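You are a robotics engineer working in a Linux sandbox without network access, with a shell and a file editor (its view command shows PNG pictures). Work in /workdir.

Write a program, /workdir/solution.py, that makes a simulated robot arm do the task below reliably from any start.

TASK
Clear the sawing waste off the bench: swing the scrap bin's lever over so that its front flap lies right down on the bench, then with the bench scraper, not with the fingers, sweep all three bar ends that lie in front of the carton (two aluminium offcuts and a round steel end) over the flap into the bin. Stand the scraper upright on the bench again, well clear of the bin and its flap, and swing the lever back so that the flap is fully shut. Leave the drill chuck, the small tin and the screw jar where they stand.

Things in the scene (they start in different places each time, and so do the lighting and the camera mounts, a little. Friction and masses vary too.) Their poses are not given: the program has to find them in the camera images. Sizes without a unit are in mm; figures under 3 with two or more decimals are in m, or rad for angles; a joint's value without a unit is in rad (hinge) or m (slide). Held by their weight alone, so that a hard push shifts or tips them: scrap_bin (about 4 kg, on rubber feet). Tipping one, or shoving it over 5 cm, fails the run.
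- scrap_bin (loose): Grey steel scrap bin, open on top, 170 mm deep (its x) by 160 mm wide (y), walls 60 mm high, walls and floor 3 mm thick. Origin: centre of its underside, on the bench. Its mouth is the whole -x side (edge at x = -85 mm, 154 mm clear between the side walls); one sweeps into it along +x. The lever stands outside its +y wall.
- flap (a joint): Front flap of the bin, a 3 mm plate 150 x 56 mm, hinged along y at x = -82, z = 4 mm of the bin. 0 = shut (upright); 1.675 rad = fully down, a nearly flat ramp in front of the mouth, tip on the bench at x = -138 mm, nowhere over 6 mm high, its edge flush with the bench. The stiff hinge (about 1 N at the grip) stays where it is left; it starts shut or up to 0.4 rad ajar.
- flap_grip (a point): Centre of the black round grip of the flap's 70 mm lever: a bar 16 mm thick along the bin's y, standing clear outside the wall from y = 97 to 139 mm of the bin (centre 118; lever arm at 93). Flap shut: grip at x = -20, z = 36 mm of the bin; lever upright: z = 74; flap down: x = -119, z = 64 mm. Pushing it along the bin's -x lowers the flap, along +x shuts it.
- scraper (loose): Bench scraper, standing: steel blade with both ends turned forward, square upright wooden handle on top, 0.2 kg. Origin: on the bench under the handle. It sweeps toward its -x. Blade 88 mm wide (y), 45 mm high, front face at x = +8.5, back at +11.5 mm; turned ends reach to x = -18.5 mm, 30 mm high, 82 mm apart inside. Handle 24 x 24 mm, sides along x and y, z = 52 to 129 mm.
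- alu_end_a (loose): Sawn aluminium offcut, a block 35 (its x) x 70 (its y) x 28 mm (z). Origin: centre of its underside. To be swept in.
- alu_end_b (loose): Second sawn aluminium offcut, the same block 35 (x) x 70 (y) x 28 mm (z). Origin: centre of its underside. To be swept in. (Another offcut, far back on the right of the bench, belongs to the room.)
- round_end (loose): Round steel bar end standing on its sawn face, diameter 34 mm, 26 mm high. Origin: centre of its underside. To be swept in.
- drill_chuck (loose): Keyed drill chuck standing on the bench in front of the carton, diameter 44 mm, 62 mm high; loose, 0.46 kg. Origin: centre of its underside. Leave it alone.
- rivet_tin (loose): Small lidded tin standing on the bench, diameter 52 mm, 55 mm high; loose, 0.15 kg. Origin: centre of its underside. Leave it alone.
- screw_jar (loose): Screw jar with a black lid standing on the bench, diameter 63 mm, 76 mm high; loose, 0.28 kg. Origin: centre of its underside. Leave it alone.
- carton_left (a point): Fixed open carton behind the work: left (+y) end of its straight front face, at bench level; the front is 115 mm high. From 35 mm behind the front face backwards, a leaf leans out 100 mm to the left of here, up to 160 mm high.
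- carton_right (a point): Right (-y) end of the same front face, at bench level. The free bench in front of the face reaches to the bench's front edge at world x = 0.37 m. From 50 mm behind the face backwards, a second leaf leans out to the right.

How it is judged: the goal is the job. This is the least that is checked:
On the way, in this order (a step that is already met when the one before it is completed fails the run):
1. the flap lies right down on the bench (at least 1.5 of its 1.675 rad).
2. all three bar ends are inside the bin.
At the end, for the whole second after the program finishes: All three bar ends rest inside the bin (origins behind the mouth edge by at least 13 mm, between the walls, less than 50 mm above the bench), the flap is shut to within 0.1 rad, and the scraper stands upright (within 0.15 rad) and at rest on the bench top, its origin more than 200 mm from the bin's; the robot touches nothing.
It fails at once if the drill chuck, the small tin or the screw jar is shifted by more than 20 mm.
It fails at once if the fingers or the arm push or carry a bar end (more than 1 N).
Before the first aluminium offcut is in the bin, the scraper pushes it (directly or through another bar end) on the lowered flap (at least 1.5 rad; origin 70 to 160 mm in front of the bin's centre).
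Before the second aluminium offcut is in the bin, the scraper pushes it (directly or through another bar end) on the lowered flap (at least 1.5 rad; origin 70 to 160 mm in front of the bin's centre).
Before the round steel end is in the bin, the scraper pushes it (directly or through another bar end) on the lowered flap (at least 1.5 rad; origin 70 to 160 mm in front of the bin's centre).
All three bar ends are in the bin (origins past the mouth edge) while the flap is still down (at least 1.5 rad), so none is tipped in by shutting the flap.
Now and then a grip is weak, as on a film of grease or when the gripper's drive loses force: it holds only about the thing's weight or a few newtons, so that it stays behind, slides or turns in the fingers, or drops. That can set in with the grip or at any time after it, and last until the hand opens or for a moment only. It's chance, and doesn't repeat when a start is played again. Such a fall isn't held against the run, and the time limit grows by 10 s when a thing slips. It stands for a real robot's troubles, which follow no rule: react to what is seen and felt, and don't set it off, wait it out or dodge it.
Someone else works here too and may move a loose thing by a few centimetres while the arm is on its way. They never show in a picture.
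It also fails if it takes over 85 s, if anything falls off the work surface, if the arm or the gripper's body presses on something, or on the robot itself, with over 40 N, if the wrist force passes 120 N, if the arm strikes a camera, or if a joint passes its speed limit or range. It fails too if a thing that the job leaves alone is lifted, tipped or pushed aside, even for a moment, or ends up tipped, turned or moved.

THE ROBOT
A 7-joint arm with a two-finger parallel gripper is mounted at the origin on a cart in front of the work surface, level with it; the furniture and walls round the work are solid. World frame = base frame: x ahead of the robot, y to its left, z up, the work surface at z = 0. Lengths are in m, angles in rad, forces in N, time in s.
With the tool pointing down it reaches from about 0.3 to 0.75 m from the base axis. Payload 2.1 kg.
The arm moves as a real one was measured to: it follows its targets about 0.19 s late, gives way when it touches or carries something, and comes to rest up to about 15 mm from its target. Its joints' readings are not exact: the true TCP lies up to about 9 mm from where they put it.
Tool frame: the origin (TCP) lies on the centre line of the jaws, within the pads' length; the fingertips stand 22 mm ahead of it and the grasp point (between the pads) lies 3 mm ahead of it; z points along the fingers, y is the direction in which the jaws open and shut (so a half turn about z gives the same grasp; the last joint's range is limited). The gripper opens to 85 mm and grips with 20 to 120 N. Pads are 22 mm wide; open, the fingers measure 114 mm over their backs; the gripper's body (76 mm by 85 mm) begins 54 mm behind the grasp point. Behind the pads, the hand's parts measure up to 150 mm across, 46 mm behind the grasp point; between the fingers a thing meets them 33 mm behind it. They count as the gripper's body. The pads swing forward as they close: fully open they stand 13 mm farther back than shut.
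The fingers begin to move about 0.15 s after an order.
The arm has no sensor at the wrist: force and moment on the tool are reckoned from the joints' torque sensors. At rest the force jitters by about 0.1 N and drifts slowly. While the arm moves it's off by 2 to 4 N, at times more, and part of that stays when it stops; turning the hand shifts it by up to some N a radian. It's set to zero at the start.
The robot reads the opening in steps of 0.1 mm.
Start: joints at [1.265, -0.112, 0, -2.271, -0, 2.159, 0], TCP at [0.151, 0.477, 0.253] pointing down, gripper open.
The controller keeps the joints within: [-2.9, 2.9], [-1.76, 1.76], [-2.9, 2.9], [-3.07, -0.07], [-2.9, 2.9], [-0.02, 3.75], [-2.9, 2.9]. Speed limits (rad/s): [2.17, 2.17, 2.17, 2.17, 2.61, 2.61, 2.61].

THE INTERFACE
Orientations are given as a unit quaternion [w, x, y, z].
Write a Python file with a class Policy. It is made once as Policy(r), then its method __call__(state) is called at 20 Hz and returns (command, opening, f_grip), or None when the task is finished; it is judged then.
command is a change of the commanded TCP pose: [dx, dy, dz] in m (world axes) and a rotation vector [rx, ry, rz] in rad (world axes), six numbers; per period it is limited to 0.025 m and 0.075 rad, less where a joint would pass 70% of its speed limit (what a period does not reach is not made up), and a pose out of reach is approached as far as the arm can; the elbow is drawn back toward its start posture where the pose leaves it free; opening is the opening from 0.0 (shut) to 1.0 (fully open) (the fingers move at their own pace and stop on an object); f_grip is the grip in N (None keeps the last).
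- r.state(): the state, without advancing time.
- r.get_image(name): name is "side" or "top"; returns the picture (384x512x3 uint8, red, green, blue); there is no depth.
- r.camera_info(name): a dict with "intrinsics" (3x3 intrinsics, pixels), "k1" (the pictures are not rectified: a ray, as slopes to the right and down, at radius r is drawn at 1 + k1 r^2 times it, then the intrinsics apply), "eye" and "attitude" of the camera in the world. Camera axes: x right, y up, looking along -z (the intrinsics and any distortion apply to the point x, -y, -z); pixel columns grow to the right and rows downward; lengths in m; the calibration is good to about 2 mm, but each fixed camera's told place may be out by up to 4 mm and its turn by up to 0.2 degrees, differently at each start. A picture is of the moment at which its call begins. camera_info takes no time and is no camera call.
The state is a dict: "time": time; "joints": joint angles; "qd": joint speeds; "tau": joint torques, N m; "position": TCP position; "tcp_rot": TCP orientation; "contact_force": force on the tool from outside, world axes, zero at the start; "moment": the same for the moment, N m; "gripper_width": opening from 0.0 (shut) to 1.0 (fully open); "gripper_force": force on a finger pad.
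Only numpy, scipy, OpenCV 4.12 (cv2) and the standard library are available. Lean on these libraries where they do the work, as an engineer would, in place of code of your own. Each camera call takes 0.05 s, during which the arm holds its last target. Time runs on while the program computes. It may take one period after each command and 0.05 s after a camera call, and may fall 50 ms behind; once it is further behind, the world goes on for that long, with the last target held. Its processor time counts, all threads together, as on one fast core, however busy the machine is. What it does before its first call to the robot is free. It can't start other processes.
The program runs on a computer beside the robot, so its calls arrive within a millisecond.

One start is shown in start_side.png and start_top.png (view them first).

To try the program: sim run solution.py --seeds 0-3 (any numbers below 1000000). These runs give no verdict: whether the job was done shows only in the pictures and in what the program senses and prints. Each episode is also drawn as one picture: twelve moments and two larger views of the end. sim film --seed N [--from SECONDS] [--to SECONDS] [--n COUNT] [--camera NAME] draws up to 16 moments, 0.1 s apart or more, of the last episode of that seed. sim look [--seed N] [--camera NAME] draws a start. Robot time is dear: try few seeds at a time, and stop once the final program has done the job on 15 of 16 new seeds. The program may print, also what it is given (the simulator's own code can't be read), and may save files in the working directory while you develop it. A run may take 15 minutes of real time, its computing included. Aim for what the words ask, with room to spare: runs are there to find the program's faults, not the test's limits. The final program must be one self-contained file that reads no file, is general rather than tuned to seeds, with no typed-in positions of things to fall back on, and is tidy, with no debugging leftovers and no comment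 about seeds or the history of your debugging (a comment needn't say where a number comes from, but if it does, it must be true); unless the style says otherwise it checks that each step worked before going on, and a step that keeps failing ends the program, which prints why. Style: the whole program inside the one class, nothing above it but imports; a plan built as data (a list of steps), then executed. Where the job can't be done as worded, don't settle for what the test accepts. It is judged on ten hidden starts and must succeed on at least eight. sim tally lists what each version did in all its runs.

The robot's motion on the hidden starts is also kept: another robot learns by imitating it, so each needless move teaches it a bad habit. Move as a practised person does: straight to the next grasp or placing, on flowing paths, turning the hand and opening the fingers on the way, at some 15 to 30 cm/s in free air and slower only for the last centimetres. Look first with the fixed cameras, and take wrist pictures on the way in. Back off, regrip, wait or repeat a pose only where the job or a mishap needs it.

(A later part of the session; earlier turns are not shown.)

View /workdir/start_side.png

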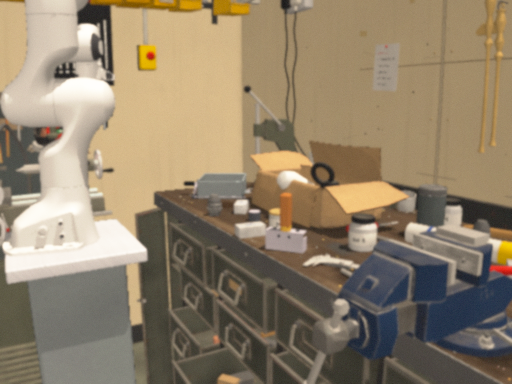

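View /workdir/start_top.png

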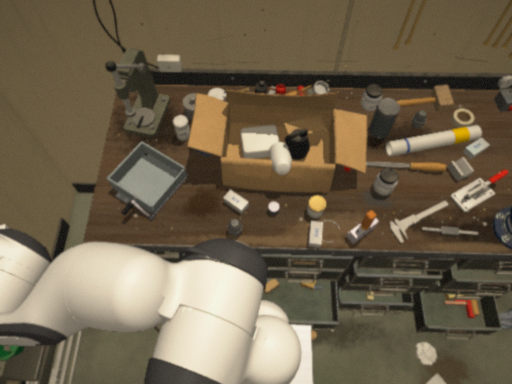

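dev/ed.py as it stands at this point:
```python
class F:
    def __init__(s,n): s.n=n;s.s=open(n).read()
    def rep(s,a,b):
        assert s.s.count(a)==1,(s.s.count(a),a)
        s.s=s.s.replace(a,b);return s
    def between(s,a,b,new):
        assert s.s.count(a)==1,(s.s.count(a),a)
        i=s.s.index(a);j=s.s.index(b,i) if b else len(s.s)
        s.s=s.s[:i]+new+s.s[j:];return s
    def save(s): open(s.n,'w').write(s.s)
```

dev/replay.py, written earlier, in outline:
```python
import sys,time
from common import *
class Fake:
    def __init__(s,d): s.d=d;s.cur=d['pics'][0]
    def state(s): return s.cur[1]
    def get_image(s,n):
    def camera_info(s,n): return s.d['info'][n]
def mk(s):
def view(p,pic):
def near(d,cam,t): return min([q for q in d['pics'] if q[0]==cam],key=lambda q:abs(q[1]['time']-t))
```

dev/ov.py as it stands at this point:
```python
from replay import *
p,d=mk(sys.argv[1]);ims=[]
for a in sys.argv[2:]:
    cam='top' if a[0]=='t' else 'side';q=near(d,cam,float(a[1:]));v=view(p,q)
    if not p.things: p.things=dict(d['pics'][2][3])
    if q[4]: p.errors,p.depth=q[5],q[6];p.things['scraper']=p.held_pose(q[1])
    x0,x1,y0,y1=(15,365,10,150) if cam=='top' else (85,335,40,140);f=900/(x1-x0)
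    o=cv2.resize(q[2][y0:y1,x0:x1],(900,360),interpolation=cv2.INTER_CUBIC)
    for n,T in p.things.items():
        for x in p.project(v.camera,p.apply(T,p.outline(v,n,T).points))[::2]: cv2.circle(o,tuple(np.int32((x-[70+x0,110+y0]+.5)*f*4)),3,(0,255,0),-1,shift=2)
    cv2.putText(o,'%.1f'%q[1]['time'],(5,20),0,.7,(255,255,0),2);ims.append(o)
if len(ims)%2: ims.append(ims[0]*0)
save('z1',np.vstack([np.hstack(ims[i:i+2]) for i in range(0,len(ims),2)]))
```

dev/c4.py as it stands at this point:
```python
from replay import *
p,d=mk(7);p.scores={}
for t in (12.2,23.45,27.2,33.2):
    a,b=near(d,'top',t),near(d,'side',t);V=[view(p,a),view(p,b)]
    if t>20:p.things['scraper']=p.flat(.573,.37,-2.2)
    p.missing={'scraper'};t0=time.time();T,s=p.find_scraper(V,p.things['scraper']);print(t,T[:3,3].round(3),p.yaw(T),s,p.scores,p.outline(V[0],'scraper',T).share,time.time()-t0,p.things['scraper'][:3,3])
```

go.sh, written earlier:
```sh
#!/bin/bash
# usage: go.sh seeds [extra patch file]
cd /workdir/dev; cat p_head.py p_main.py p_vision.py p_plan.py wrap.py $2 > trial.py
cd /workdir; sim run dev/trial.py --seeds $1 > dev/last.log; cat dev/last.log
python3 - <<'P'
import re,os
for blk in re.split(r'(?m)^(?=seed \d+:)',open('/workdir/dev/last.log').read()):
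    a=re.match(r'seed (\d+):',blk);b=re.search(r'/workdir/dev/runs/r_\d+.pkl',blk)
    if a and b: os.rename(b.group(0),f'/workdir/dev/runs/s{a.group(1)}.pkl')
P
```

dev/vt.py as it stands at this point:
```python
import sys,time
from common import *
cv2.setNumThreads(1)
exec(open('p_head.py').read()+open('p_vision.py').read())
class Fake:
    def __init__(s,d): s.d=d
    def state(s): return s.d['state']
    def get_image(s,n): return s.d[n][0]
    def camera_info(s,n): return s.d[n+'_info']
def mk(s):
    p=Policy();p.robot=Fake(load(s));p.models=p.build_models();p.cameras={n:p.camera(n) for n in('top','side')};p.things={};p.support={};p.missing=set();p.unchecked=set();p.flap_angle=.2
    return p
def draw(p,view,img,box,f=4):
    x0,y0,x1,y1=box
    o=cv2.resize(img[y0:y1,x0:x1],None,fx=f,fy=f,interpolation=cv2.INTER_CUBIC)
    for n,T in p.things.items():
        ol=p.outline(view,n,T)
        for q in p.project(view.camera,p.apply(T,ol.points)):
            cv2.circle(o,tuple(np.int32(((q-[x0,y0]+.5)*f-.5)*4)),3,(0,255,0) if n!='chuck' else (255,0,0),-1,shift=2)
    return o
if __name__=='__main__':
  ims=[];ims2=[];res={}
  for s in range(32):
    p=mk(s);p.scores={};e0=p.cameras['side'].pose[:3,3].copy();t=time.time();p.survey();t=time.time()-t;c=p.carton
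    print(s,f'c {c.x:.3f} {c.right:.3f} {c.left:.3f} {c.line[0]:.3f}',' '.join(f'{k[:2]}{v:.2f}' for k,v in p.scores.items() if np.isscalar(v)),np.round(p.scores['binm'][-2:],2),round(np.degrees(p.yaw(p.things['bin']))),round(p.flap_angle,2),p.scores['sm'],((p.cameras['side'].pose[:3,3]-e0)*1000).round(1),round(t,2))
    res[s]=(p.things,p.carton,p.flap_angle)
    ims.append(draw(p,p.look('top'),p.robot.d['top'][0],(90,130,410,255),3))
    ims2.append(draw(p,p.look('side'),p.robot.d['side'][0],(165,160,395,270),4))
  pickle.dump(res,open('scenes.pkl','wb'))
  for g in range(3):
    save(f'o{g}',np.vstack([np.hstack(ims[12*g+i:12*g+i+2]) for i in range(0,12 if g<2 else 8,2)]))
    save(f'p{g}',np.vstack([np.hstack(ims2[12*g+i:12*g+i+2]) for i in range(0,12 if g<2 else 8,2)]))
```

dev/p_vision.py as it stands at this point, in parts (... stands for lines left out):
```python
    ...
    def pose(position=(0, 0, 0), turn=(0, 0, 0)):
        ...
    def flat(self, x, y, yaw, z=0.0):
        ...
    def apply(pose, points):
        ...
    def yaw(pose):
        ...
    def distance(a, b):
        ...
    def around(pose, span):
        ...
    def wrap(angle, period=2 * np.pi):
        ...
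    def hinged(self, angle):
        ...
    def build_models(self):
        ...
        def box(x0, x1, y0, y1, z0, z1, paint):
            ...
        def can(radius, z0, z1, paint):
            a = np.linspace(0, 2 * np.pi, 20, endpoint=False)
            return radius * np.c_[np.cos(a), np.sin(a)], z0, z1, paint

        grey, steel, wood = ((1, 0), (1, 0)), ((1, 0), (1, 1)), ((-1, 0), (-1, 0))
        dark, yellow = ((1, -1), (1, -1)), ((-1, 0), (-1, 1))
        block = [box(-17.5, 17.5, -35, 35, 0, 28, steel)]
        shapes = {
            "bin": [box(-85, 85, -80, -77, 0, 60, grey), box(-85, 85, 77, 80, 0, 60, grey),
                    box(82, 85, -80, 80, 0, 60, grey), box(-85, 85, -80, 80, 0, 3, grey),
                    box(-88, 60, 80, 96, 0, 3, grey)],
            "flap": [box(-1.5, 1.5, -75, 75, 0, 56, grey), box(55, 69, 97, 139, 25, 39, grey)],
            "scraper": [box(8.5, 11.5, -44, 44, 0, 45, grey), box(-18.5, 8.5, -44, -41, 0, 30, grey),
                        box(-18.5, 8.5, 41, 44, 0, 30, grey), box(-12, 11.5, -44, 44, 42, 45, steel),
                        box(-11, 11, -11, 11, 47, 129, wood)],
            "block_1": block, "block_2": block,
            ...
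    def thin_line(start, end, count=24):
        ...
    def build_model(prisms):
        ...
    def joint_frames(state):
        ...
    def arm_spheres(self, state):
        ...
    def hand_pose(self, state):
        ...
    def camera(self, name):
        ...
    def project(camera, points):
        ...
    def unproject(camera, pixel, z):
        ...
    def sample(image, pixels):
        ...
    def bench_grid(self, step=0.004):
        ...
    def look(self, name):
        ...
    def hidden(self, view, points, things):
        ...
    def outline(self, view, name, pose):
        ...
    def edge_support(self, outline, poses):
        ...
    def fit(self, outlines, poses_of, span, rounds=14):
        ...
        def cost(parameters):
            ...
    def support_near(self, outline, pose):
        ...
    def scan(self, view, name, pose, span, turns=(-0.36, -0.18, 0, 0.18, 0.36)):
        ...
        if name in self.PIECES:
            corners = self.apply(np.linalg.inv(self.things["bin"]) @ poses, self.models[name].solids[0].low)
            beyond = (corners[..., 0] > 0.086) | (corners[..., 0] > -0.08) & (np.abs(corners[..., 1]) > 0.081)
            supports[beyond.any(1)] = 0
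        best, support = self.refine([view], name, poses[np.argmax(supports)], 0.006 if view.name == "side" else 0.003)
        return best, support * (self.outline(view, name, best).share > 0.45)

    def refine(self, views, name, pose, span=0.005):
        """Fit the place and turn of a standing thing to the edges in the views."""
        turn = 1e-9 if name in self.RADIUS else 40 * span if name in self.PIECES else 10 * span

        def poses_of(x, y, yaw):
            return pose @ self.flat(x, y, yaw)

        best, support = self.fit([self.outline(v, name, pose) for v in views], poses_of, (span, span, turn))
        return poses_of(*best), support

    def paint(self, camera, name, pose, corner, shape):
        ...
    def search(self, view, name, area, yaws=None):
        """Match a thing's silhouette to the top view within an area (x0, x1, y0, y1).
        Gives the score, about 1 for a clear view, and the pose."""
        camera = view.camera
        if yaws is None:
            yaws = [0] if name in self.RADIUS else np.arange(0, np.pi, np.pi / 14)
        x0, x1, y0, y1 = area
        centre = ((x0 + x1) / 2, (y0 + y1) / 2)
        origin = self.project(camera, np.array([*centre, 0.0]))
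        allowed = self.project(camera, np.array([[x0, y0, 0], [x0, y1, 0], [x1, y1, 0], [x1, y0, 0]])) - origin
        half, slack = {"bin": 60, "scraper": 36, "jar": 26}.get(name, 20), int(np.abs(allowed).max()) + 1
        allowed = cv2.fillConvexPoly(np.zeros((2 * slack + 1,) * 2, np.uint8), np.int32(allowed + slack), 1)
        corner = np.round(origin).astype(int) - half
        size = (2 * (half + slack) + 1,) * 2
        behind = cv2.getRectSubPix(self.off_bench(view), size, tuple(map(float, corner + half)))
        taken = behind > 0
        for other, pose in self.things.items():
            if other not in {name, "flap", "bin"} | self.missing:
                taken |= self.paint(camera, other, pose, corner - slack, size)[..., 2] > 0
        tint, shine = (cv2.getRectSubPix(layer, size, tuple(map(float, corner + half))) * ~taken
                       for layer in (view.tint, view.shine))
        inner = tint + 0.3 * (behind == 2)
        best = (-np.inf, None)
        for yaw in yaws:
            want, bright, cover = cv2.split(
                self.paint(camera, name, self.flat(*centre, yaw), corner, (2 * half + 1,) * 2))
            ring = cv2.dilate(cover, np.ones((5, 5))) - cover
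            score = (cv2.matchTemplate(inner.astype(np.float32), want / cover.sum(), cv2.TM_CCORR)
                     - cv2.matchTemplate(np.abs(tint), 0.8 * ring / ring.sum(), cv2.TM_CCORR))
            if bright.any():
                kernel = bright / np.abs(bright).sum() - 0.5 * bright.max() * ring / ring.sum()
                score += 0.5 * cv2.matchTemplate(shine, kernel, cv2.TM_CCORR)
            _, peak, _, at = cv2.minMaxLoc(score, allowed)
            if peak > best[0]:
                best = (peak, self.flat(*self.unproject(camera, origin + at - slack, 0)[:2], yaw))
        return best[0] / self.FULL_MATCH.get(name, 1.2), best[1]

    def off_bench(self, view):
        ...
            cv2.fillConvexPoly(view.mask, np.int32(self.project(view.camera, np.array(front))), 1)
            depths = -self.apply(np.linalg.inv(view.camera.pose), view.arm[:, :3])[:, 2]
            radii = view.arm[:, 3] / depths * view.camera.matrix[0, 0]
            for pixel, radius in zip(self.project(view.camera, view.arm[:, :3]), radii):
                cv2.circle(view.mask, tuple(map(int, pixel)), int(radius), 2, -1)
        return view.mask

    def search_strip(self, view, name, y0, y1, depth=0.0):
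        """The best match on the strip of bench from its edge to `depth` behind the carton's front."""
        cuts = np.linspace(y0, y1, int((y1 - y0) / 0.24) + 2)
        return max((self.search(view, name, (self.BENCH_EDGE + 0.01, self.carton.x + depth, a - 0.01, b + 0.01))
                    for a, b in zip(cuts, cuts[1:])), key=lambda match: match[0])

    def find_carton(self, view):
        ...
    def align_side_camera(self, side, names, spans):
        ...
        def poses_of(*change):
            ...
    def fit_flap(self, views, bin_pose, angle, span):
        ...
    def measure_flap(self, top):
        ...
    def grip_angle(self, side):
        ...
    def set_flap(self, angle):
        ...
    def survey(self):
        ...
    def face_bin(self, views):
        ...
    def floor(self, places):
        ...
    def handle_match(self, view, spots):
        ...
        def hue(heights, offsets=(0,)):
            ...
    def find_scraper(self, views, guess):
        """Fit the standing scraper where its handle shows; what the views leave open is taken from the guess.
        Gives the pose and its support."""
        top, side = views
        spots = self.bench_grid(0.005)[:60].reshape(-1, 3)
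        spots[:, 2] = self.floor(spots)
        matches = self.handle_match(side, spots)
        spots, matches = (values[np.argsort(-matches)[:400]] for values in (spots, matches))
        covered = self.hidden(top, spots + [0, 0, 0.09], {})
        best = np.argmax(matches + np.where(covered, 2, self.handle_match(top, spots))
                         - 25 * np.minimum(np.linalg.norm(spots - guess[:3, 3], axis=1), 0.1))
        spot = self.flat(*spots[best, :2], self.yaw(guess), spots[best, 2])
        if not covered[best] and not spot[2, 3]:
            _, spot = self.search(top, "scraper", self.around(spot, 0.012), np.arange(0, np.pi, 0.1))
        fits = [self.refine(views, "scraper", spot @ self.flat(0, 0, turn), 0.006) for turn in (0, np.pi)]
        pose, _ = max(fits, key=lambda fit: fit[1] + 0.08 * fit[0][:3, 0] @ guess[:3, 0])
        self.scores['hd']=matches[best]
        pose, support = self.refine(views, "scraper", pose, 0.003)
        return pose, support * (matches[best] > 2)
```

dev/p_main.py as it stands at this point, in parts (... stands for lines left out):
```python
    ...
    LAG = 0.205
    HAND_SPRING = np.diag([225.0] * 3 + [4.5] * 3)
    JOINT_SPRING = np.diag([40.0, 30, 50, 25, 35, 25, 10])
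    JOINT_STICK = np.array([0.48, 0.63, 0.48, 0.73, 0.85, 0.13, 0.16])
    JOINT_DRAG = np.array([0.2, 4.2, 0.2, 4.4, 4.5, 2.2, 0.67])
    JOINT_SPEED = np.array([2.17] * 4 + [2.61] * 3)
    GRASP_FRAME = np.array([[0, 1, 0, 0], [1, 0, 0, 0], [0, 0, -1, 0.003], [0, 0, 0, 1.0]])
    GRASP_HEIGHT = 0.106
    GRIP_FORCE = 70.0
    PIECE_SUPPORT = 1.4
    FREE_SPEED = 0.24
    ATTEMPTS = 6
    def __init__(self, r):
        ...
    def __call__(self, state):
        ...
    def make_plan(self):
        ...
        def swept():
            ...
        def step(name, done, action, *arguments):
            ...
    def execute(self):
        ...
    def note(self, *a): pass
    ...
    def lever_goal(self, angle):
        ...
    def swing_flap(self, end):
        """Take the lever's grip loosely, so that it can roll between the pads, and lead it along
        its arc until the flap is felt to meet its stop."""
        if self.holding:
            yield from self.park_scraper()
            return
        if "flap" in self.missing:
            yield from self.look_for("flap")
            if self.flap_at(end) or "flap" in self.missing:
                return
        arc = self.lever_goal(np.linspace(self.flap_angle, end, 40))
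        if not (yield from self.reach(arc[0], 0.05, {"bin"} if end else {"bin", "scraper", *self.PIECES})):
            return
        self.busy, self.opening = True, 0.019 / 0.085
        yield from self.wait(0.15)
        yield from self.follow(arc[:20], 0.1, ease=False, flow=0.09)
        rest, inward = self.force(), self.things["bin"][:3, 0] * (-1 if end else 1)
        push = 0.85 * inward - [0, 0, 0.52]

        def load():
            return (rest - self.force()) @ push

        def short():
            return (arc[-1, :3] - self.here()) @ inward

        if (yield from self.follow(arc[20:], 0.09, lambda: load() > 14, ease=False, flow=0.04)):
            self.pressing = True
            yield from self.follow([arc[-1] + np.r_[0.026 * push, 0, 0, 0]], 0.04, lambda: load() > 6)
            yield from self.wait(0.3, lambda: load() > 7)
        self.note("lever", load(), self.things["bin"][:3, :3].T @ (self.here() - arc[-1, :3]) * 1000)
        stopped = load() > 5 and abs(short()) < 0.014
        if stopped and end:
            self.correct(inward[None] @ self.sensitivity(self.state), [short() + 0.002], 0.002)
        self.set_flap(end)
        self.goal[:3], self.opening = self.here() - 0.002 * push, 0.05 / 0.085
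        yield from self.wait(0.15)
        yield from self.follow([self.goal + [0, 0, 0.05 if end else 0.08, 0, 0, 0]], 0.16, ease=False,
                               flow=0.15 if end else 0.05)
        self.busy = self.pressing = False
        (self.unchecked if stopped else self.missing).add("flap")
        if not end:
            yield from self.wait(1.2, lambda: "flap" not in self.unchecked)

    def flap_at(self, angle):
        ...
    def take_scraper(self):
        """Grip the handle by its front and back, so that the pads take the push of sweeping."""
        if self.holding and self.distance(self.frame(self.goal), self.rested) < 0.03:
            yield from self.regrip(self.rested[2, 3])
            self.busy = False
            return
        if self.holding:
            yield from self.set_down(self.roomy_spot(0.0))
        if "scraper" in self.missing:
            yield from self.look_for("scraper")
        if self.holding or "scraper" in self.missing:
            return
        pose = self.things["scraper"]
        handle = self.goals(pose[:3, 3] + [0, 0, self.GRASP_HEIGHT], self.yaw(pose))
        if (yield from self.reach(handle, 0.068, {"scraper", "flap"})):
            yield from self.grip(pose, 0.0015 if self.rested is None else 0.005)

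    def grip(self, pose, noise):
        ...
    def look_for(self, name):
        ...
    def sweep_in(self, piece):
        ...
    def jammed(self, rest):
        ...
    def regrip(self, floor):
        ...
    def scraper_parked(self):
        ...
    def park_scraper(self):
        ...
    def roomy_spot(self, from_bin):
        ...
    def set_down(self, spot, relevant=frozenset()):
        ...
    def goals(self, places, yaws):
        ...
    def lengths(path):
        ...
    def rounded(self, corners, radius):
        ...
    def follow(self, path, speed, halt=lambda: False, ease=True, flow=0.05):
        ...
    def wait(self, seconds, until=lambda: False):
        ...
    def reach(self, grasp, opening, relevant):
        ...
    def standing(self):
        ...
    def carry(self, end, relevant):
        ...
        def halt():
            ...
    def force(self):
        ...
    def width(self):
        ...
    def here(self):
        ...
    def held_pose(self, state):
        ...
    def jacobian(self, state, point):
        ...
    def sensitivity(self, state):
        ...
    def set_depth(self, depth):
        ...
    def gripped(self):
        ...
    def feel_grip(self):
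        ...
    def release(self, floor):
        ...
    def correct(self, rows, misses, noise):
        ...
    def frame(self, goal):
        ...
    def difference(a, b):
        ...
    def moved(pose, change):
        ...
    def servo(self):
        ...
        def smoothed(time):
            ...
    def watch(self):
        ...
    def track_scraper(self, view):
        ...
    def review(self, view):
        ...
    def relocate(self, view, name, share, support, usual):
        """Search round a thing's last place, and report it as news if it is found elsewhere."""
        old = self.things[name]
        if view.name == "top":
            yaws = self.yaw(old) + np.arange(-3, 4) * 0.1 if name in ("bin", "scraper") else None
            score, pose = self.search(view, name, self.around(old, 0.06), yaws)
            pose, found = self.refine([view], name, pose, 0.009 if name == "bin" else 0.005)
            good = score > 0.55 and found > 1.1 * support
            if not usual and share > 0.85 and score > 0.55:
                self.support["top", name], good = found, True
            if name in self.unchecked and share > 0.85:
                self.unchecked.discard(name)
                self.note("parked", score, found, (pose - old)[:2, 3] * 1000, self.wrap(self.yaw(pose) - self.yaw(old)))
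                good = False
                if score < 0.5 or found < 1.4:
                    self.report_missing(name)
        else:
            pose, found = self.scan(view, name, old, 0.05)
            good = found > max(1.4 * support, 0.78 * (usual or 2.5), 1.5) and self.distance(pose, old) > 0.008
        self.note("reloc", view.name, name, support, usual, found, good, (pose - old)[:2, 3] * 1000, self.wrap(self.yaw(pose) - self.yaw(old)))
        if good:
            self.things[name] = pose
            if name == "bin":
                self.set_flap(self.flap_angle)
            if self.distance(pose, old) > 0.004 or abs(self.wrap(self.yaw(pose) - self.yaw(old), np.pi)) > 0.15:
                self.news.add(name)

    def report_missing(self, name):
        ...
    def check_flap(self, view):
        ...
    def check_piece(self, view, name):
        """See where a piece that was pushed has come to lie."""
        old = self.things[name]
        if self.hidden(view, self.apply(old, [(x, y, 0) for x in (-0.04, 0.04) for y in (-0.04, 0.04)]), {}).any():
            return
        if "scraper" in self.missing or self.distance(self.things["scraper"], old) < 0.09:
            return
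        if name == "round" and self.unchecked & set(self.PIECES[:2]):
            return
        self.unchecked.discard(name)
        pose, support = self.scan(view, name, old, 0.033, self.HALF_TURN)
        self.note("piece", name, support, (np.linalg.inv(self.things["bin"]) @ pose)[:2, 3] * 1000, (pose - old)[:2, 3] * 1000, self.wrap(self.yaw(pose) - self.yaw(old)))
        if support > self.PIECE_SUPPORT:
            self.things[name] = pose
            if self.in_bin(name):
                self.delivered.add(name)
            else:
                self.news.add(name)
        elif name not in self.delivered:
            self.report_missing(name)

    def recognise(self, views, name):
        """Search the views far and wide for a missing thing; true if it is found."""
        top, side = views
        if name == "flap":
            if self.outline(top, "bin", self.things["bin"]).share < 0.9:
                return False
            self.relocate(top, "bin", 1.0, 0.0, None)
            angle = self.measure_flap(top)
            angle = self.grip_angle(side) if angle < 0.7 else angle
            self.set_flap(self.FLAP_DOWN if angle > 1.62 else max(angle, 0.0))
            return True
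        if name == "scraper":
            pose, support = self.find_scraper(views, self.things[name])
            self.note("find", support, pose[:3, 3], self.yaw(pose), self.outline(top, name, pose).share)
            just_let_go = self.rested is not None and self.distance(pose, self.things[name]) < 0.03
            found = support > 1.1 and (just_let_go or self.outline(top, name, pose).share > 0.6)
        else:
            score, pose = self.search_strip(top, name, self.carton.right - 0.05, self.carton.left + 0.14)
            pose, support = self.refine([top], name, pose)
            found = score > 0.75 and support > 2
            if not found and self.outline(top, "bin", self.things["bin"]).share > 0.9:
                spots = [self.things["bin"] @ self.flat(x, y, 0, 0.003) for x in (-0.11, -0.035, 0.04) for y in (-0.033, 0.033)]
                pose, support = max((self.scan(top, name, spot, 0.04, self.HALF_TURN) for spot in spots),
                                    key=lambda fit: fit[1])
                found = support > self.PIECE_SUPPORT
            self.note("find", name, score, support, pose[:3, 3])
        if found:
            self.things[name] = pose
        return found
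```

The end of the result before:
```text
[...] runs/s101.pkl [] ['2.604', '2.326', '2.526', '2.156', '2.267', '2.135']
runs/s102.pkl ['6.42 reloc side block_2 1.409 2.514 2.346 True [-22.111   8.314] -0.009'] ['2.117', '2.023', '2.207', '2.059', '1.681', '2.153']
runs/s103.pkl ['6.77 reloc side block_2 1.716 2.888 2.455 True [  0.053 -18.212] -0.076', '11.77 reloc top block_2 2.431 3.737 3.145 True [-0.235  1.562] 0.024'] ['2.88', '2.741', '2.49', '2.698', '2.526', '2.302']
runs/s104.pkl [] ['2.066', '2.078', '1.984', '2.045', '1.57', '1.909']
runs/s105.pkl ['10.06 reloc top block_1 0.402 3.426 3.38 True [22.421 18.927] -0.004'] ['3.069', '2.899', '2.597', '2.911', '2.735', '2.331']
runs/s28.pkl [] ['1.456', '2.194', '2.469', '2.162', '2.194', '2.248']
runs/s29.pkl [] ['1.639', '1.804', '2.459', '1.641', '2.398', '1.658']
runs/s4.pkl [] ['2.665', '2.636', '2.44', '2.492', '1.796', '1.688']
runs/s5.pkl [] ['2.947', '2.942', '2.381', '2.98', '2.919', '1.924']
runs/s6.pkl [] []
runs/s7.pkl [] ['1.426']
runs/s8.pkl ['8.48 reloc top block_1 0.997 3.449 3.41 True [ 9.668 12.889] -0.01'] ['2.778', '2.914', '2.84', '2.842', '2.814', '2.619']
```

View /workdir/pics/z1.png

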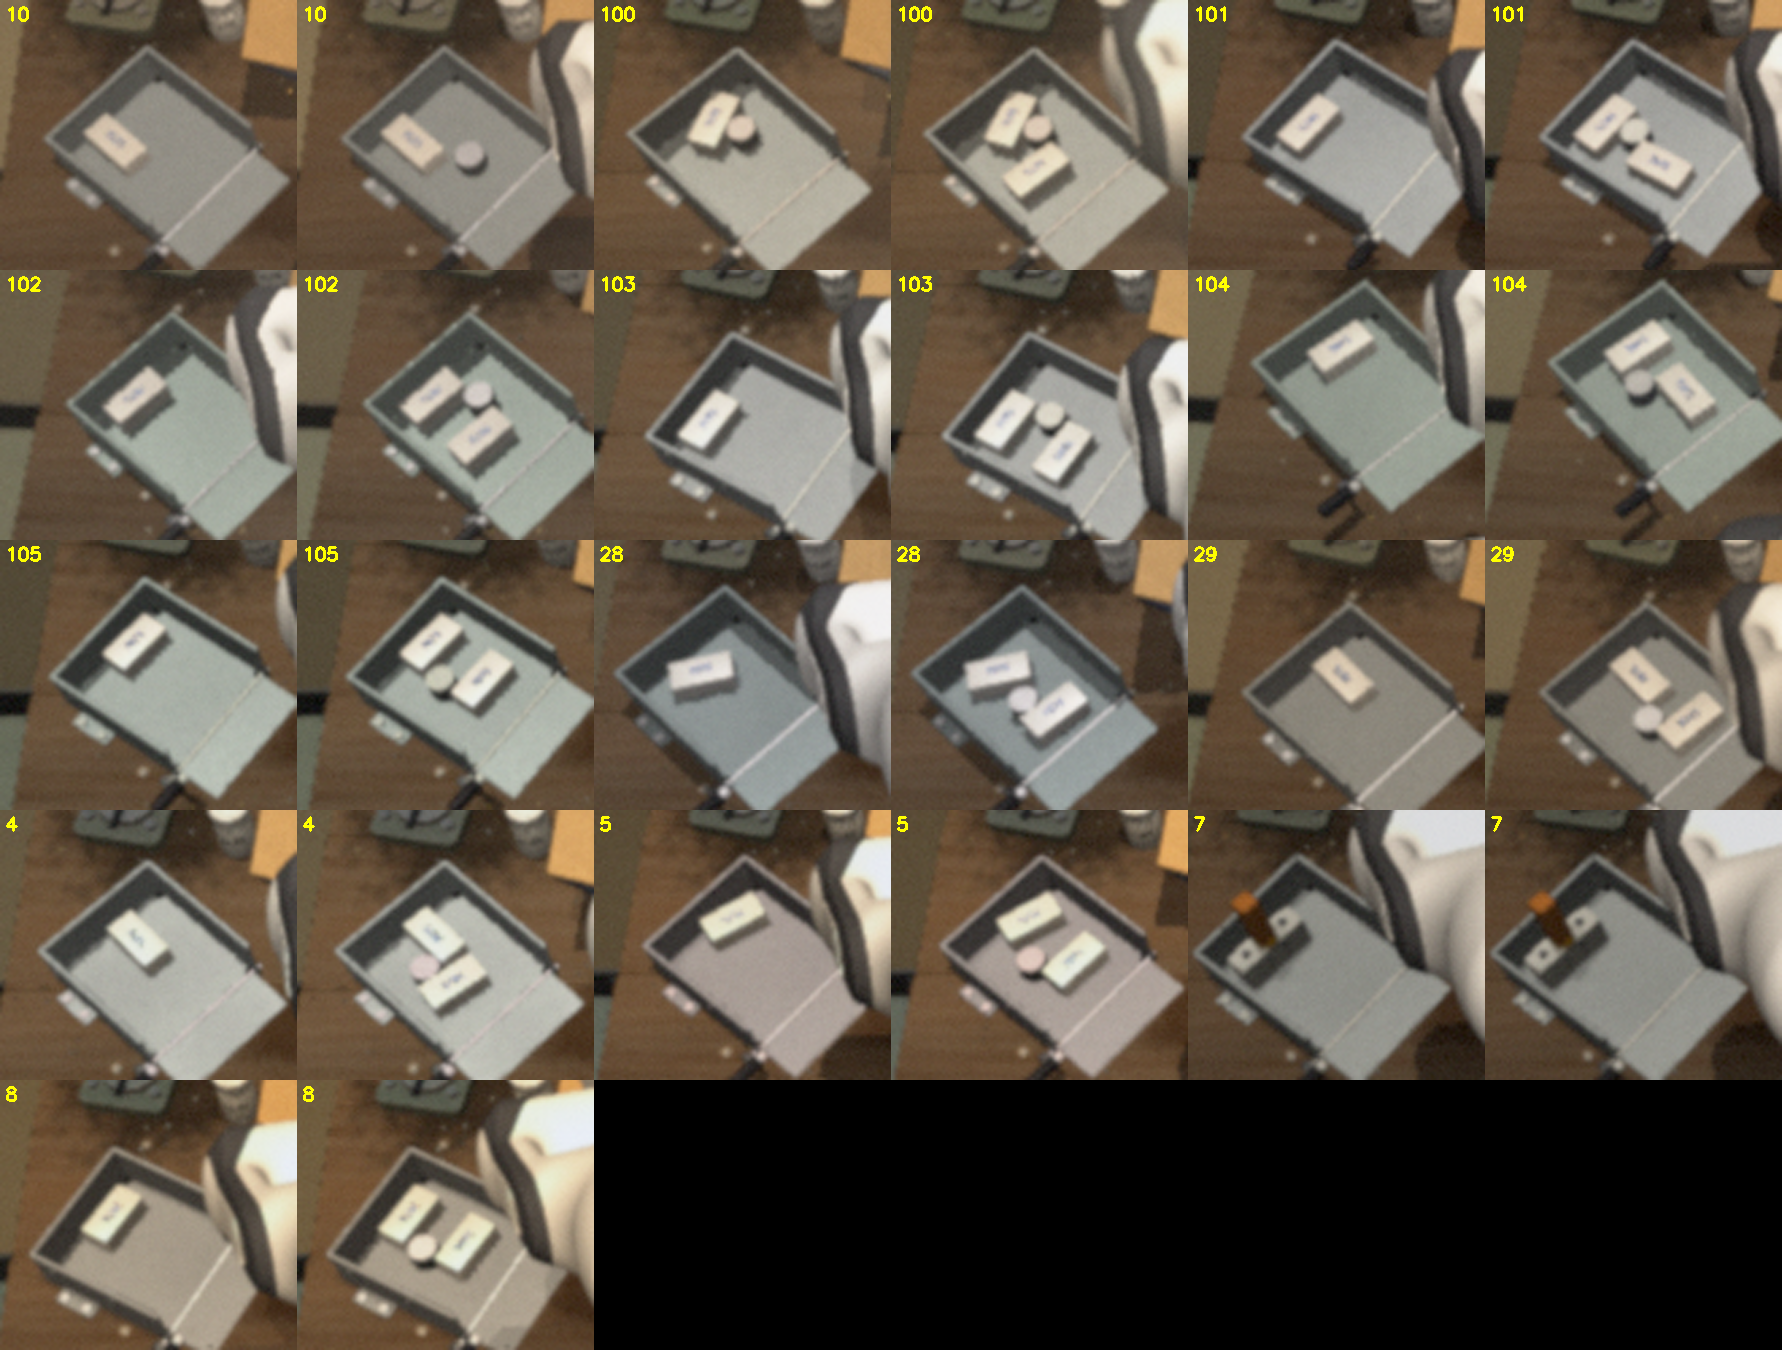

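```bash
cd /workdir/dev && python3 - <<'E'
from ed import F
F('p_vision.py').rep('''    def refine(self''','''    def find_in_bin(self, view, name, guess, span):
        """Scan for a piece in or near the bin: (pose, support). A block must also outshine the bin's floor."""
        def brightness(pose, xs, ys, z):
            points = self.apply(pose, [[(x, y, z) for x in np.linspace(*xs, 9)] for y in np.linspace(*ys, 9)])
            return np.median(self.sample(view.contrast, self.project(view.camera, points))[..., 0])

        pose, support = self.scan(view, name, guess, span, self.HALF_TURN)
        if name != "round":
            ratio = (brightness(pose, (-0.012, 0.012), (-0.03, 0.03), 0.028)
                     / brightness(self.things["bin"], (-0.13, 0.05), (-0.06, 0.06), 0.003))
            self.scores['ratio']=ratio
            support += np.interp(ratio, [1.03, 1.15], [-0.6, 0.5])
        return pose, support

    def refine(self''').save()
E
cat > c5.py <<'E'
from replay import *
for s in (10,100,101,102,103,104,105,28,29,4,5,8):
    p,d=mk(s);p.scores={};out=f'{s} '
    N=[n.split() for n in d['notes'] if n.split()[1]=='piece']
    for k,n in enumerate(N):
        q=max([q for q in d['pics'] if q[0]=='top' and q[1]['time']<=float(n[0])+.06],key=lambda q:q[1]['time']);v=view(p,q);p.unchecked={n[2]}
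        if n[2]!='round': T,su=p.find_in_bin(v,n[2],p.things[n[2]],.033);out+=f'{su:.2f}/{p.scores["ratio"]:.2f} '
        if k==0:
            p.things[n[2]]=T;e=''
            for nm in('round',[b for b in p.PIECES[:2] if b!=n[2]][0]):
                p.unchecked={nm}
                e+=nm[0]+' '.join('%.2f'%p.find_in_bin(v,nm,p.things['bin']@p.flat(x,y,0,.003),.04)[1] for x in(-.11,-.035,.04) for y in(-.033,.033))+' '
    print(out,'| empty',e)
E
python3 c5.py
```

```text
10 1.75/1.35 1.92/1.34 0.13/0.99  | empty r1.28 1.35 0.59 0.29 0.70 1.12 b0.59 0.87 0.12 0.12 0.20 0.46 
100 2.44/1.25 0.19/1.00 0.24/0.73  | empty r1.43 1.49 2.05 1.22 2.05 1.75 b0.71 1.06 0.82 0.31 2.56 2.57 
101 3.10/1.26 2.87/1.58 2.82/1.25 2.77/1.26  | empty r0.00 1.71 0.46 0.55 0.99 0.00 b-0.60 0.95 -0.37 -0.13 0.85 -0.12 
102 2.62/1.22 2.64/1.21 2.69/1.22 2.18/1.23  | empty r0.00 1.49 0.84 0.41 0.90 1.13 b-0.27 1.09 0.26 -0.09 0.33 -0.10 
103 3.38/1.32 3.37/1.31 3.34/1.34 3.03/1.31  | empty r0.00 1.69 1.21 0.51 0.92 0.96 b-0.60 0.32 0.94 0.47 0.76 0.42 
104 2.57/1.37 2.73/1.36 2.67/1.38 2.09/1.31  | empty r0.00 1.50 0.91 0.62 0.71 0.50 b-0.60 1.22 0.10 0.12 0.18 0.14 
105 3.57/1.30 3.57/1.31 3.51/1.30 3.23/1.30  | empty r1.69 1.80 1.10 0.29 1.09 0.63 b0.91 1.69 0.46 -0.39 0.51 0.01 
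28 2.66/1.48 2.69/1.50 2.66/1.46 2.67/1.45  | empty r0.00 1.70 0.00 0.44 1.16 1.03 b-0.60 1.84 0.20 -0.21 0.37 0.21 
29 2.14/1.47 2.32/1.46 2.14/1.46 2.13/1.47  | empty r1.34 1.35 0.85 0.41 0.30 0.51 b0.67 0.88 0.26 0.05 0.53 0.33 
4 3.16/1.24 3.14/1.24 2.99/1.24 2.51/1.21  | empty r1.67 1.71 1.02 0.29 1.14 0.77 b1.17 1.43 0.31 -0.44 0.69 0.66 
5 3.45/1.37 3.44/1.37 3.48/1.38 3.04/1.36  | empty r0.00 1.61 0.00 0.27 0.97 0.55 b-0.60 1.20 0.26 -0.46 0.26 -0.01 
8 3.28/1.39 3.34/1.38 3.34/1.38 3.12/1.41  | empty r0.00 1.60 0.00 0.50 0.66 0.56 b-0.60 0.74 0.14 0.49 0.40 0.78
```

```bash
cd /workdir/dev && python3 - <<'E'
from ed import F
F('p_vision.py').rep("[1.03, 1.15]","[1.08, 1.2]").rep("            self.scores['ratio']=ratio\n","").save()
F('p_main.py').rep("pose, support = self.scan(view, name, old, 0.033, self.HALF_TURN)","pose, support = self.find_in_bin(view, name, old, 0.033)"
).rep("0.78 * (usual or 2.5), 1.5)","0.78 * (usual or 2.5), 1.9)").rep("self.scan(view, name, old, 0.05)","self.scan(view, name, old, 0.045)"
).between('''                spots = [self.things["bin"] @ self.flat(x, y, 0, 0.003)''','''            self.note("find", name, score''','''                for x, least in ((0.04, self.PIECE_SUPPORT), (-0.035, self.PIECE_SUPPORT), (-0.11, 1.9)):
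                    pose, support = max((self.find_in_bin(top, name, self.things["bin"] @ self.flat(x, y, 0, 0.003), 0.04)
                                         for y in (-0.033, 0.033)), key=lambda fit: fit[1])
                    if found := support > least:
                        break
''').rep('''        if found:
            self.things[name] = pose
        return found''','''        if found:
            self.things[name] = pose
            self.unchecked.discard(name)
        return found''').rep('''        if self.holding:
            self.rested = self.flat(''','''        if blocked:
            self.missing.add(piece)
        if self.holding:
            self.rested = self.flat(''').save()
E
cat > f1.py <<'E'
FAULTS=[(lambda s:s.nsweep>=1 and not s.busy and s.here()[1]>-.25 and s.here()[2]>.03,.35),
        (lambda s:len(s.delivered)>=1 and s.busy and s.here()[1]>-0.15 and s.here()[1]<-.1 and s.here()[2]<.012 and s.things['round'][1,3]>.2,None)]
E
cat f1.py fault.py > f.py; ./go.sh 10 f.py | grep -v -E "pkl|drawn"
```

```text
seed 10: ran (51.53 s, 1.57 s of it while the program computed)
  peaks (forces smoothed over 0.04 s; joint_speed as a share of its limit): {'wrist_N': 10.05, 'joint_speed': 0.45}
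  printed:
    0.77 lower the flap
    5.87 lever 7.345 [ 1.443 -0.431 -0.252]
    6.42 take the scraper
    8.62 flap top 1.705
    10.62 closed 0.023 68.56 [ 0.07  -1.189 -2.275]
    10.62 sweep in block_1
    10.62 plan 2.9 0.035 [87.  0.]
    11.67 FAULT on [ 0.447 -0.242  0.066]
    12.07 FAULT off
    12.37 lost [ 0.48  -0.082  0.069]
    12.37 take the scraper
    12.72 find 0.0 [ 0.477 -0.085  0.   ] -1.452 0.0
    15.47 find 0.99 [ 0.434 -0.247  0.   ] -2.625 1.0
    18.51 reloc side block_2 1.149 2.339 2.117 True [ 10.175 -58.312] -0.147
    18.91 find 0.0 [ 0.413 -0.296  0.   ] -1.832 0.449
    18.91 take the scraper
    19.44 find 0.0 [ 0.412 -0.303  0.   ] -1.928 0.495
    20.91 reloc top block_2 1.42 3.009 2.76 True [-10.359  58.956] 0.211
    21.26 reloc side block_2 1.675 2.339 2.449 True [ 11.587 -57.161] -0.225
    21.51 reloc top block_2 1.35 3.009 2.802 True [-11.131  57.073] 0.191
    21.81 reloc side block_2 1.709 2.339 2.456 True [ 10.814 -58.587] -0.175
    22.11 reloc top block_2 1.377 3.009 2.748 True [-10.867  58.312] 0.179
    22.41 reloc side block_2 1.66 2.339 2.407 True [ 10.771 -57.62 ] -0.178
    22.71 reloc top block_2 1.392 3.009 2.758 True [-10.612  57.821] 0.171
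    22.91 find 0.989 [ 0.434 -0.247  0.   ] -2.63 1.0
    23.19 reloc side block_2 1.689 2.339 2.396 True [  9.333 -60.252] -0.166
    23.49 reloc top block_2 1.284 3.009 2.749 True [-9.241 60.31 ] 0.188
    23.79 reloc side block_2 1.661 2.339 2.403 True [ 10.878 -57.459] -0.204
    24.09 reloc top block_2 1.343 3.009 2.744 True [-11.02   57.439] 0.178
    24.39 reloc side block_2 1.7 2.339 2.421 True [ 10.475 -58.697] -0.179
    24.69 reloc top block_2 1.391 3.009 2.776 True [-10.4    58.556] 0.196
    25.04 reloc side block_2 1.73 2.339 2.495 True [ 10.671 -57.484] -0.196
    26.39 find 0.0 [ 0.412 -0.296  0.   ] -1.812 0.457
    26.39 take the scraper
    26.96 find 0.0 [ 0.413 -0.303  0.   ] 1.276 0.433
    28.48 reloc top block_2 1.388 3.009 2.76 True [-10.892  57.303] 0.189
    28.82 reloc side block_2 1.718 2.339 2.456 True [ 10.133 -59.108] -0.19
    29.07 reloc top block_2 1.376 3.009 2.781 True [-9.926 59.445] 0.182
    29.38 reloc side block_2 1.713 2.339 2.421 True [ 10.11  -58.915] -0.167
    29.68 reloc top block_2 1.387 3.009 2.725 True [-10.166  59.02 ] 0.162
    30.38 find 0.0 [ 0.434 -0.247  0.   ] -2.627 1.0
    32.58 reloc side block_2 1.72 2.339 2.467 True [ 10.661 -58.445] -0.166
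    33.83 find 0.744 [ 0.462 -0.233  0.   ] -1.569 0.0
    33.83 take the scraper
    34.27 find 0.0 [ 0.41  -0.302  0.   ] -1.845 0.51
    35.45 reloc top block_2 1.614 3.009 1.907 True [-37.299 -12.011] -0.978
    36.05 reloc top block_2 1.455 3.009 2.454 True [24.853 67.307] 1.089
    36.35 reloc side block_2 1.722 2.339 2.426 True [ 12.024 -55.794] -0.112
    36.65 reloc top block_2 1.4 3.009 2.778 True [-10.095  58.882] 0.176
    36.95 reloc side block_2 1.707 2.339 2.432 True [ 10.052 -58.155] -0.184
    37.25 reloc top block_2 1.371 3.009 2.751 True [-10.323  57.944] 0.189
    37.55 reloc side block_2 1.693 2.339 2.411 True [ 11.637 -55.986] -0.189
    37.75 find 1.176 [ 0.462 -0.244  0.   ] -1.818 0.944
    38.08 reloc top block_2 0.885 3.009 2.722 True [-11.748  56.   ] 0.19
    41.92 closed 0.01 0.0 [-0.276 -0.461 -1.293]
    41.92 take the scraper
    42.33 reloc side block_2 1.169 2.339 2.149 True [  8.292 -61.11 ] -0.191
    43.02 find 0.751 [ 0.419 -0.297  0.   ] -2.154 0.803
    44.58 reloc top block_2 1.323 3.009 2.795 True [-8.207 61.047] 0.212
    44.93 reloc side block_2 1.736 2.339 2.502 True [ 11.2   -56.849] -0.205
    45.18 reloc top block_2 1.386 3.009 2.791 True [-11.225  56.925] 0.179
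    45.48 reloc side block_2 1.706 2.339 2.42 True [ 10.811 -57.501] -0.178
    45.78 reloc top block_2 1.353 3.009 2.709 True [-10.583  57.482] 0.176
    46.08 reloc side block_2 1.721 2.339 2.431 True [  9.821 -59.836] -0.177
    46.38 reloc top block_2 1.314 3.009 2.731 True [-9.619 59.879] 0.184
    46.48 find 1.012 [ 0.434 -0.247  0.   ] -2.625 1.0
    46.85 reloc side block_2 1.684 2.339 2.434 True [ 11.177 -57.427] -0.183
    47.15 reloc top block_2 1.32 3.009 2.744 True [-11.195  57.371] 0.177
    47.45 reloc side block_2 1.713 2.339 2.436 True [ 10.436 -58.21 ] -0.183
    47.75 reloc top block_2 1.377 3.009 2.791 True [-10.421  58.165] 0.191
    49.25 reloc side block_2 1.242 2.339 2.397 True [  9.45  -58.997] -0.191
    49.95 find 0.801 [ 0.441 -0.243  0.   ] -1.742 0.0
    Giving up: could not take the scraper
1 run
```

```bash
cd /workdir/dev && python3 ov.py 10 s11.5 s12.1 s12.7 s15.5 t15.5 t22.9
```

View /workdir/pics/z1.png

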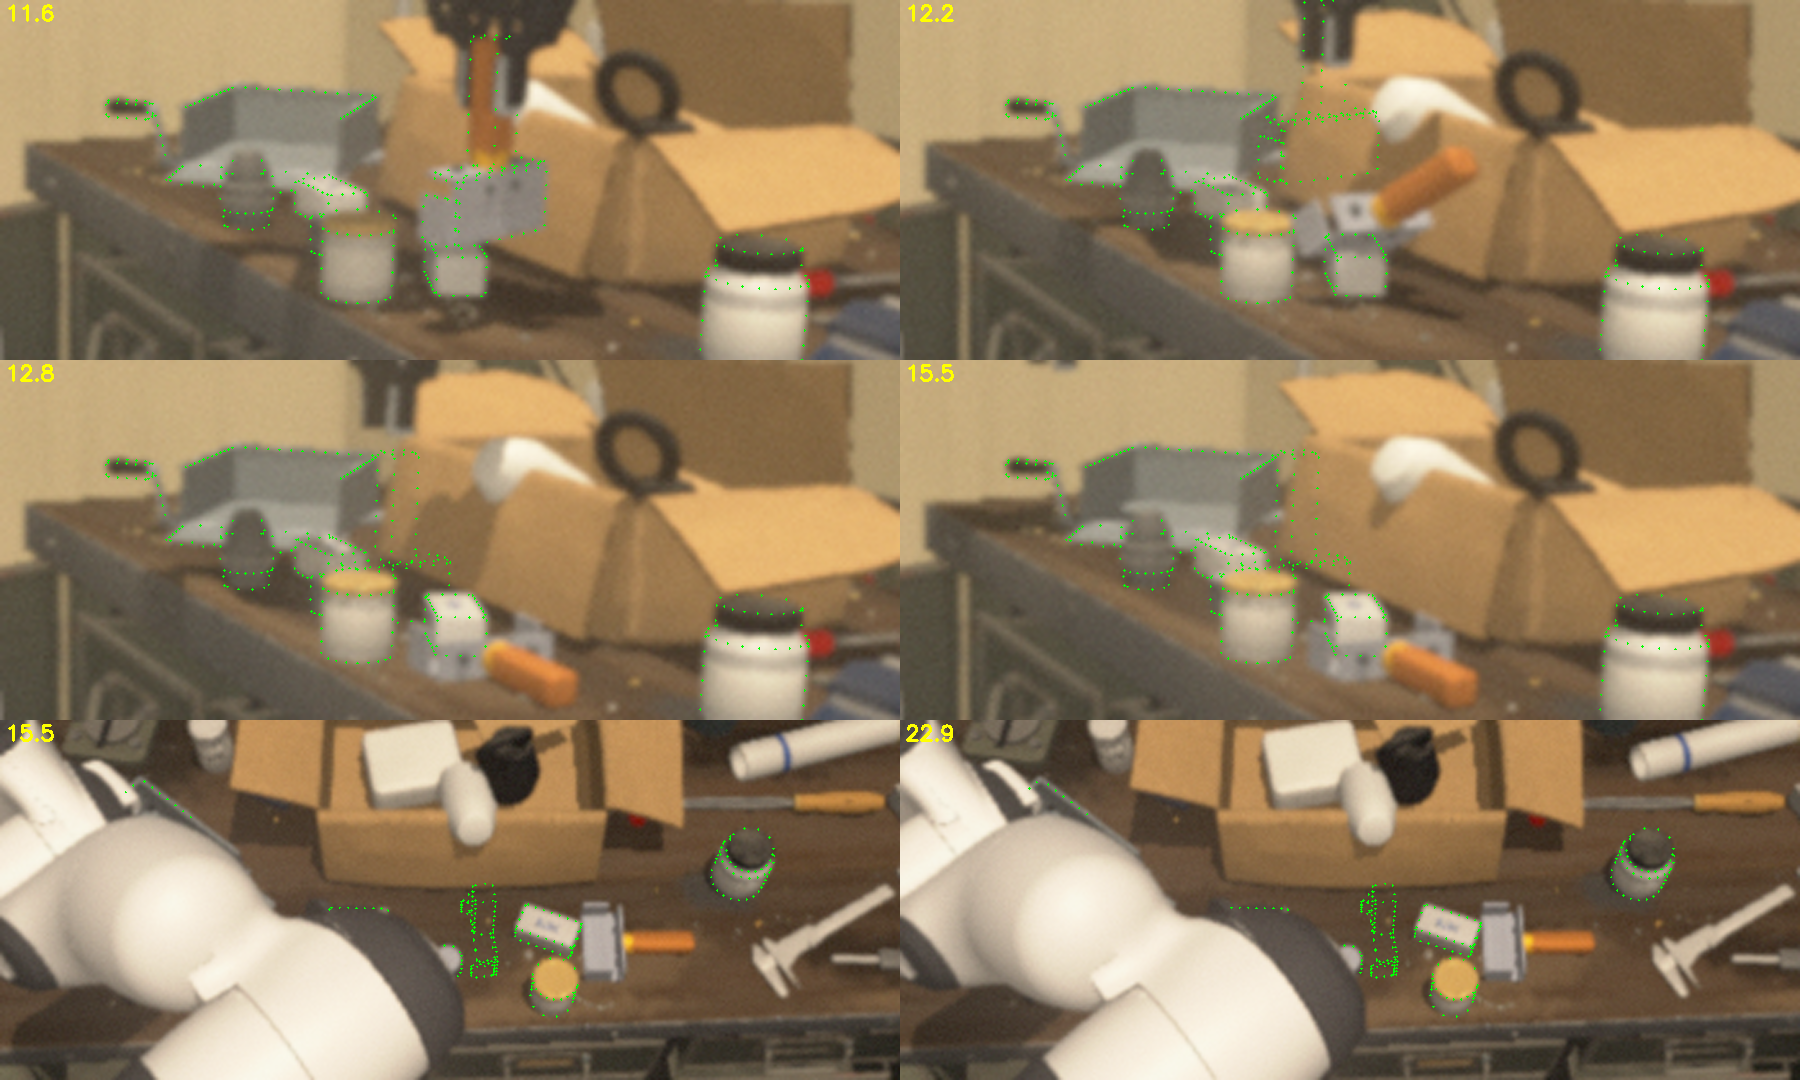

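```bash
cd /workdir/dev && python3 - <<'E'
from ed import F
F('p_vision.py').rep('''            "block_1": block,''','''            "fallen": [box(-65, -20, -44, 44, 0, 15, grey), box(-18, 64, -11, 11, 0, 24, wood)],
            "block_1": block,''').rep('''{"bin": 60, "scraper": 36, "jar": 26}''','''{"bin": 60, "scraper": 36, "fallen": 36, "jar": 26}''').rep('''    def search_strip(self, view, name, y0, y1, depth=0.0):''','''    def search_strip(self, view, name, y0, y1, depth=0.0, yaws=None):''').rep('''a - 0.01, b + 0.01))
''','''a - 0.01, b + 0.01), yaws)
''').rep("(matches[best] > 2)","(matches[best] > 3)").save()
open('p_vision.py','a').write('''
    def find_fallen(self, top):
        """The scraper lying flat, its x axis along the handle, or None."""
        yaws = np.arange(0, 2 * np.pi, 0.15)
        matches = [self.search_strip(top, "fallen", self.carton.right - 0.2, self.carton.left + 0.14, 0.02, yaws),
                   self.search(top, "fallen", self.around(self.things["bin"] @ self.flat(-0.06, 0, 0), 0.11), yaws)]
        for _, pose in matches:
            pose, support = self.refine([top], "fallen", pose, 0.008)
            handle = self.apply(pose, [[(x, 0, 0.024) for x in np.linspace(0, 0.055, 8)]])
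            self.note("fallen", _, support, pose[:3, 3], self.yaw(pose), self.sample(top.hue, self.project(top.camera, handle)).max())
            if support > 1.2 and self.sample(top.hue, self.project(top.camera, handle)).max() < -0.8:
                return pose
        return None
''')
E
cat > c4.py <<'E'
from replay import *
p,d=mk(10);p.scores={};p.note=lambda *a:print('  ',*[np.round(x,3) if not isinstance(x,str) else x for x in a])
T0=near(d,'top',15.5)[3]
for t in (0.0,12.7,15.5,18.9,19.44,33.8,37.75,49.95):
    a,b=near(d,'top',t),near(d,'side',t);V=[view(p,a),view(p,b)];p.things=dict(T0)
    p.missing={'scraper'};t0=time.time();T,s=p.find_scraper(V,p.things['scraper']);print(t,T[:3,3].round(3),s,p.scores)
    t0=time.time();print(p.find_fallen(V[0]) is not None,time.time()-t0)
E
python3 c4.py; python3 - <<'E'
import pickle,numpy as np
d=pickle.load(open('/workdir/dev/runs/s10.pkl','rb'))
for l in d['log'][:260:30]: print(np.round(l['goal'],2),np.round(l['state']['joints'],2))
E
```

```text
0.0 [ 0.431 -0.314  0.   ] 2.171292781829834 {'hd': np.float32(6.117944)}
   fallen 0.211 0.551 [0.529 0.207 0.   ] -2.453 -0.133
   fallen 0.196 0.55 [0.53  0.206 0.   ] -2.459 -0.13
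False 0.17983031272888184
12.7 [ 0.477 -0.085  0.   ] 0.0 {'hd': np.float32(1.9999931)}
   fallen 0.546 2.677 [ 0.465 -0.27   0.   ] -1.637 -2.526
True 0.17558574676513672
15.5 [ 0.434 -0.247  0.   ] 0.0 {'hd': np.float32(2.0245805)}
   fallen 0.549 2.687 [ 0.465 -0.269  0.   ] -1.64 -2.586
True 0.16181707382202148
18.9 [ 0.413 -0.296  0.   ] 0.0 {'hd': np.float32(1.8971663)}
   fallen 0.238 1.035 [ 0.453 -0.325  0.   ] -2.178 0.055
   fallen 0.214 0.952 [0.49  0.179 0.   ] -2.313 0.009
False 0.16630983352661133
19.44 [ 0.412 -0.303  0.   ] 0.0 {'hd': np.float32(1.9161682)}
   fallen 0.232 0.915 [0.492 0.178 0.   ] -2.313 0.089
   fallen 0.211 0.958 [0.492 0.178 0.   ] -2.305 0.067
False 0.1648416519165039
33.8 [ 0.462 -0.229  0.   ] 0.0 {'hd': np.float32(2.8688006)}
   fallen 0.235 1.033 [ 0.45  -0.325  0.   ] -2.156 -0.004
   fallen 0.208 0.956 [0.491 0.178 0.   ] -2.312 0.016
False 0.1499028205871582
37.75 [ 0.434 -0.247  0.   ] 0.0 {'hd': np.float32(2.0963914)}
   fallen 0.55 2.654 [ 0.465 -0.269  0.   ] -1.65 -2.645
True 0.15509366989135742
49.95 [ 0.465 -0.224  0.   ] 0.0 {'hd': np.float32(2.8521557)}
   fallen 0.232 0.917 [0.492 0.178 0.   ] -2.308 -0.053
   fallen 0.215 0.911 [0.492 0.179 0.   ] -2.304 -0.066
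False 0.15726137161254883
[ 0.15  0.48  0.25 -0.31  0.    0.  ] [ 1.26 -0.11 -0.   -2.27  0.    2.16 -0.  ]
[ 0.4   0.4   0.15 -1.84  0.    0.  ] [ 1.03  0.13 -0.16 -2.2   0.03  2.32  0.82]
[ 0.46  0.36  0.07 -2.3   0.    0.  ] [ 0.84  0.5  -0.17 -2.02  0.14  2.51  1.31]
[ 0.4   0.29  0.05 -2.3   0.    0.  ] [ 0.76  0.27 -0.11 -2.37  0.08  2.65  1.33]
[ 0.42  0.1   0.18 -1.92  0.    0.  ] [ 0.59 -0.16 -0.2  -2.52 -0.05  2.37  0.89]
[ 0.43 -0.3   0.17 -1.21  0.    0.  ] [ 0.07 -0.01 -0.59 -2.35 -0.    2.33 -0.76]
[ 0.43 -0.31  0.04 -1.19  0.    0.  ] [-0.26  0.23 -0.37 -2.27  0.13  2.49 -1.11]
[ 0.48 -0.08  0.17 -1.56  0.    0.  ] [-0.11  0.   -0.01 -2.39  0.    2.37 -0.15]
[ 0.44  0.3   0.17 -1.57  0.    0.  ] [ 0.23  0.05  0.27 -2.3  -0.02  2.35  0.5 ]
```

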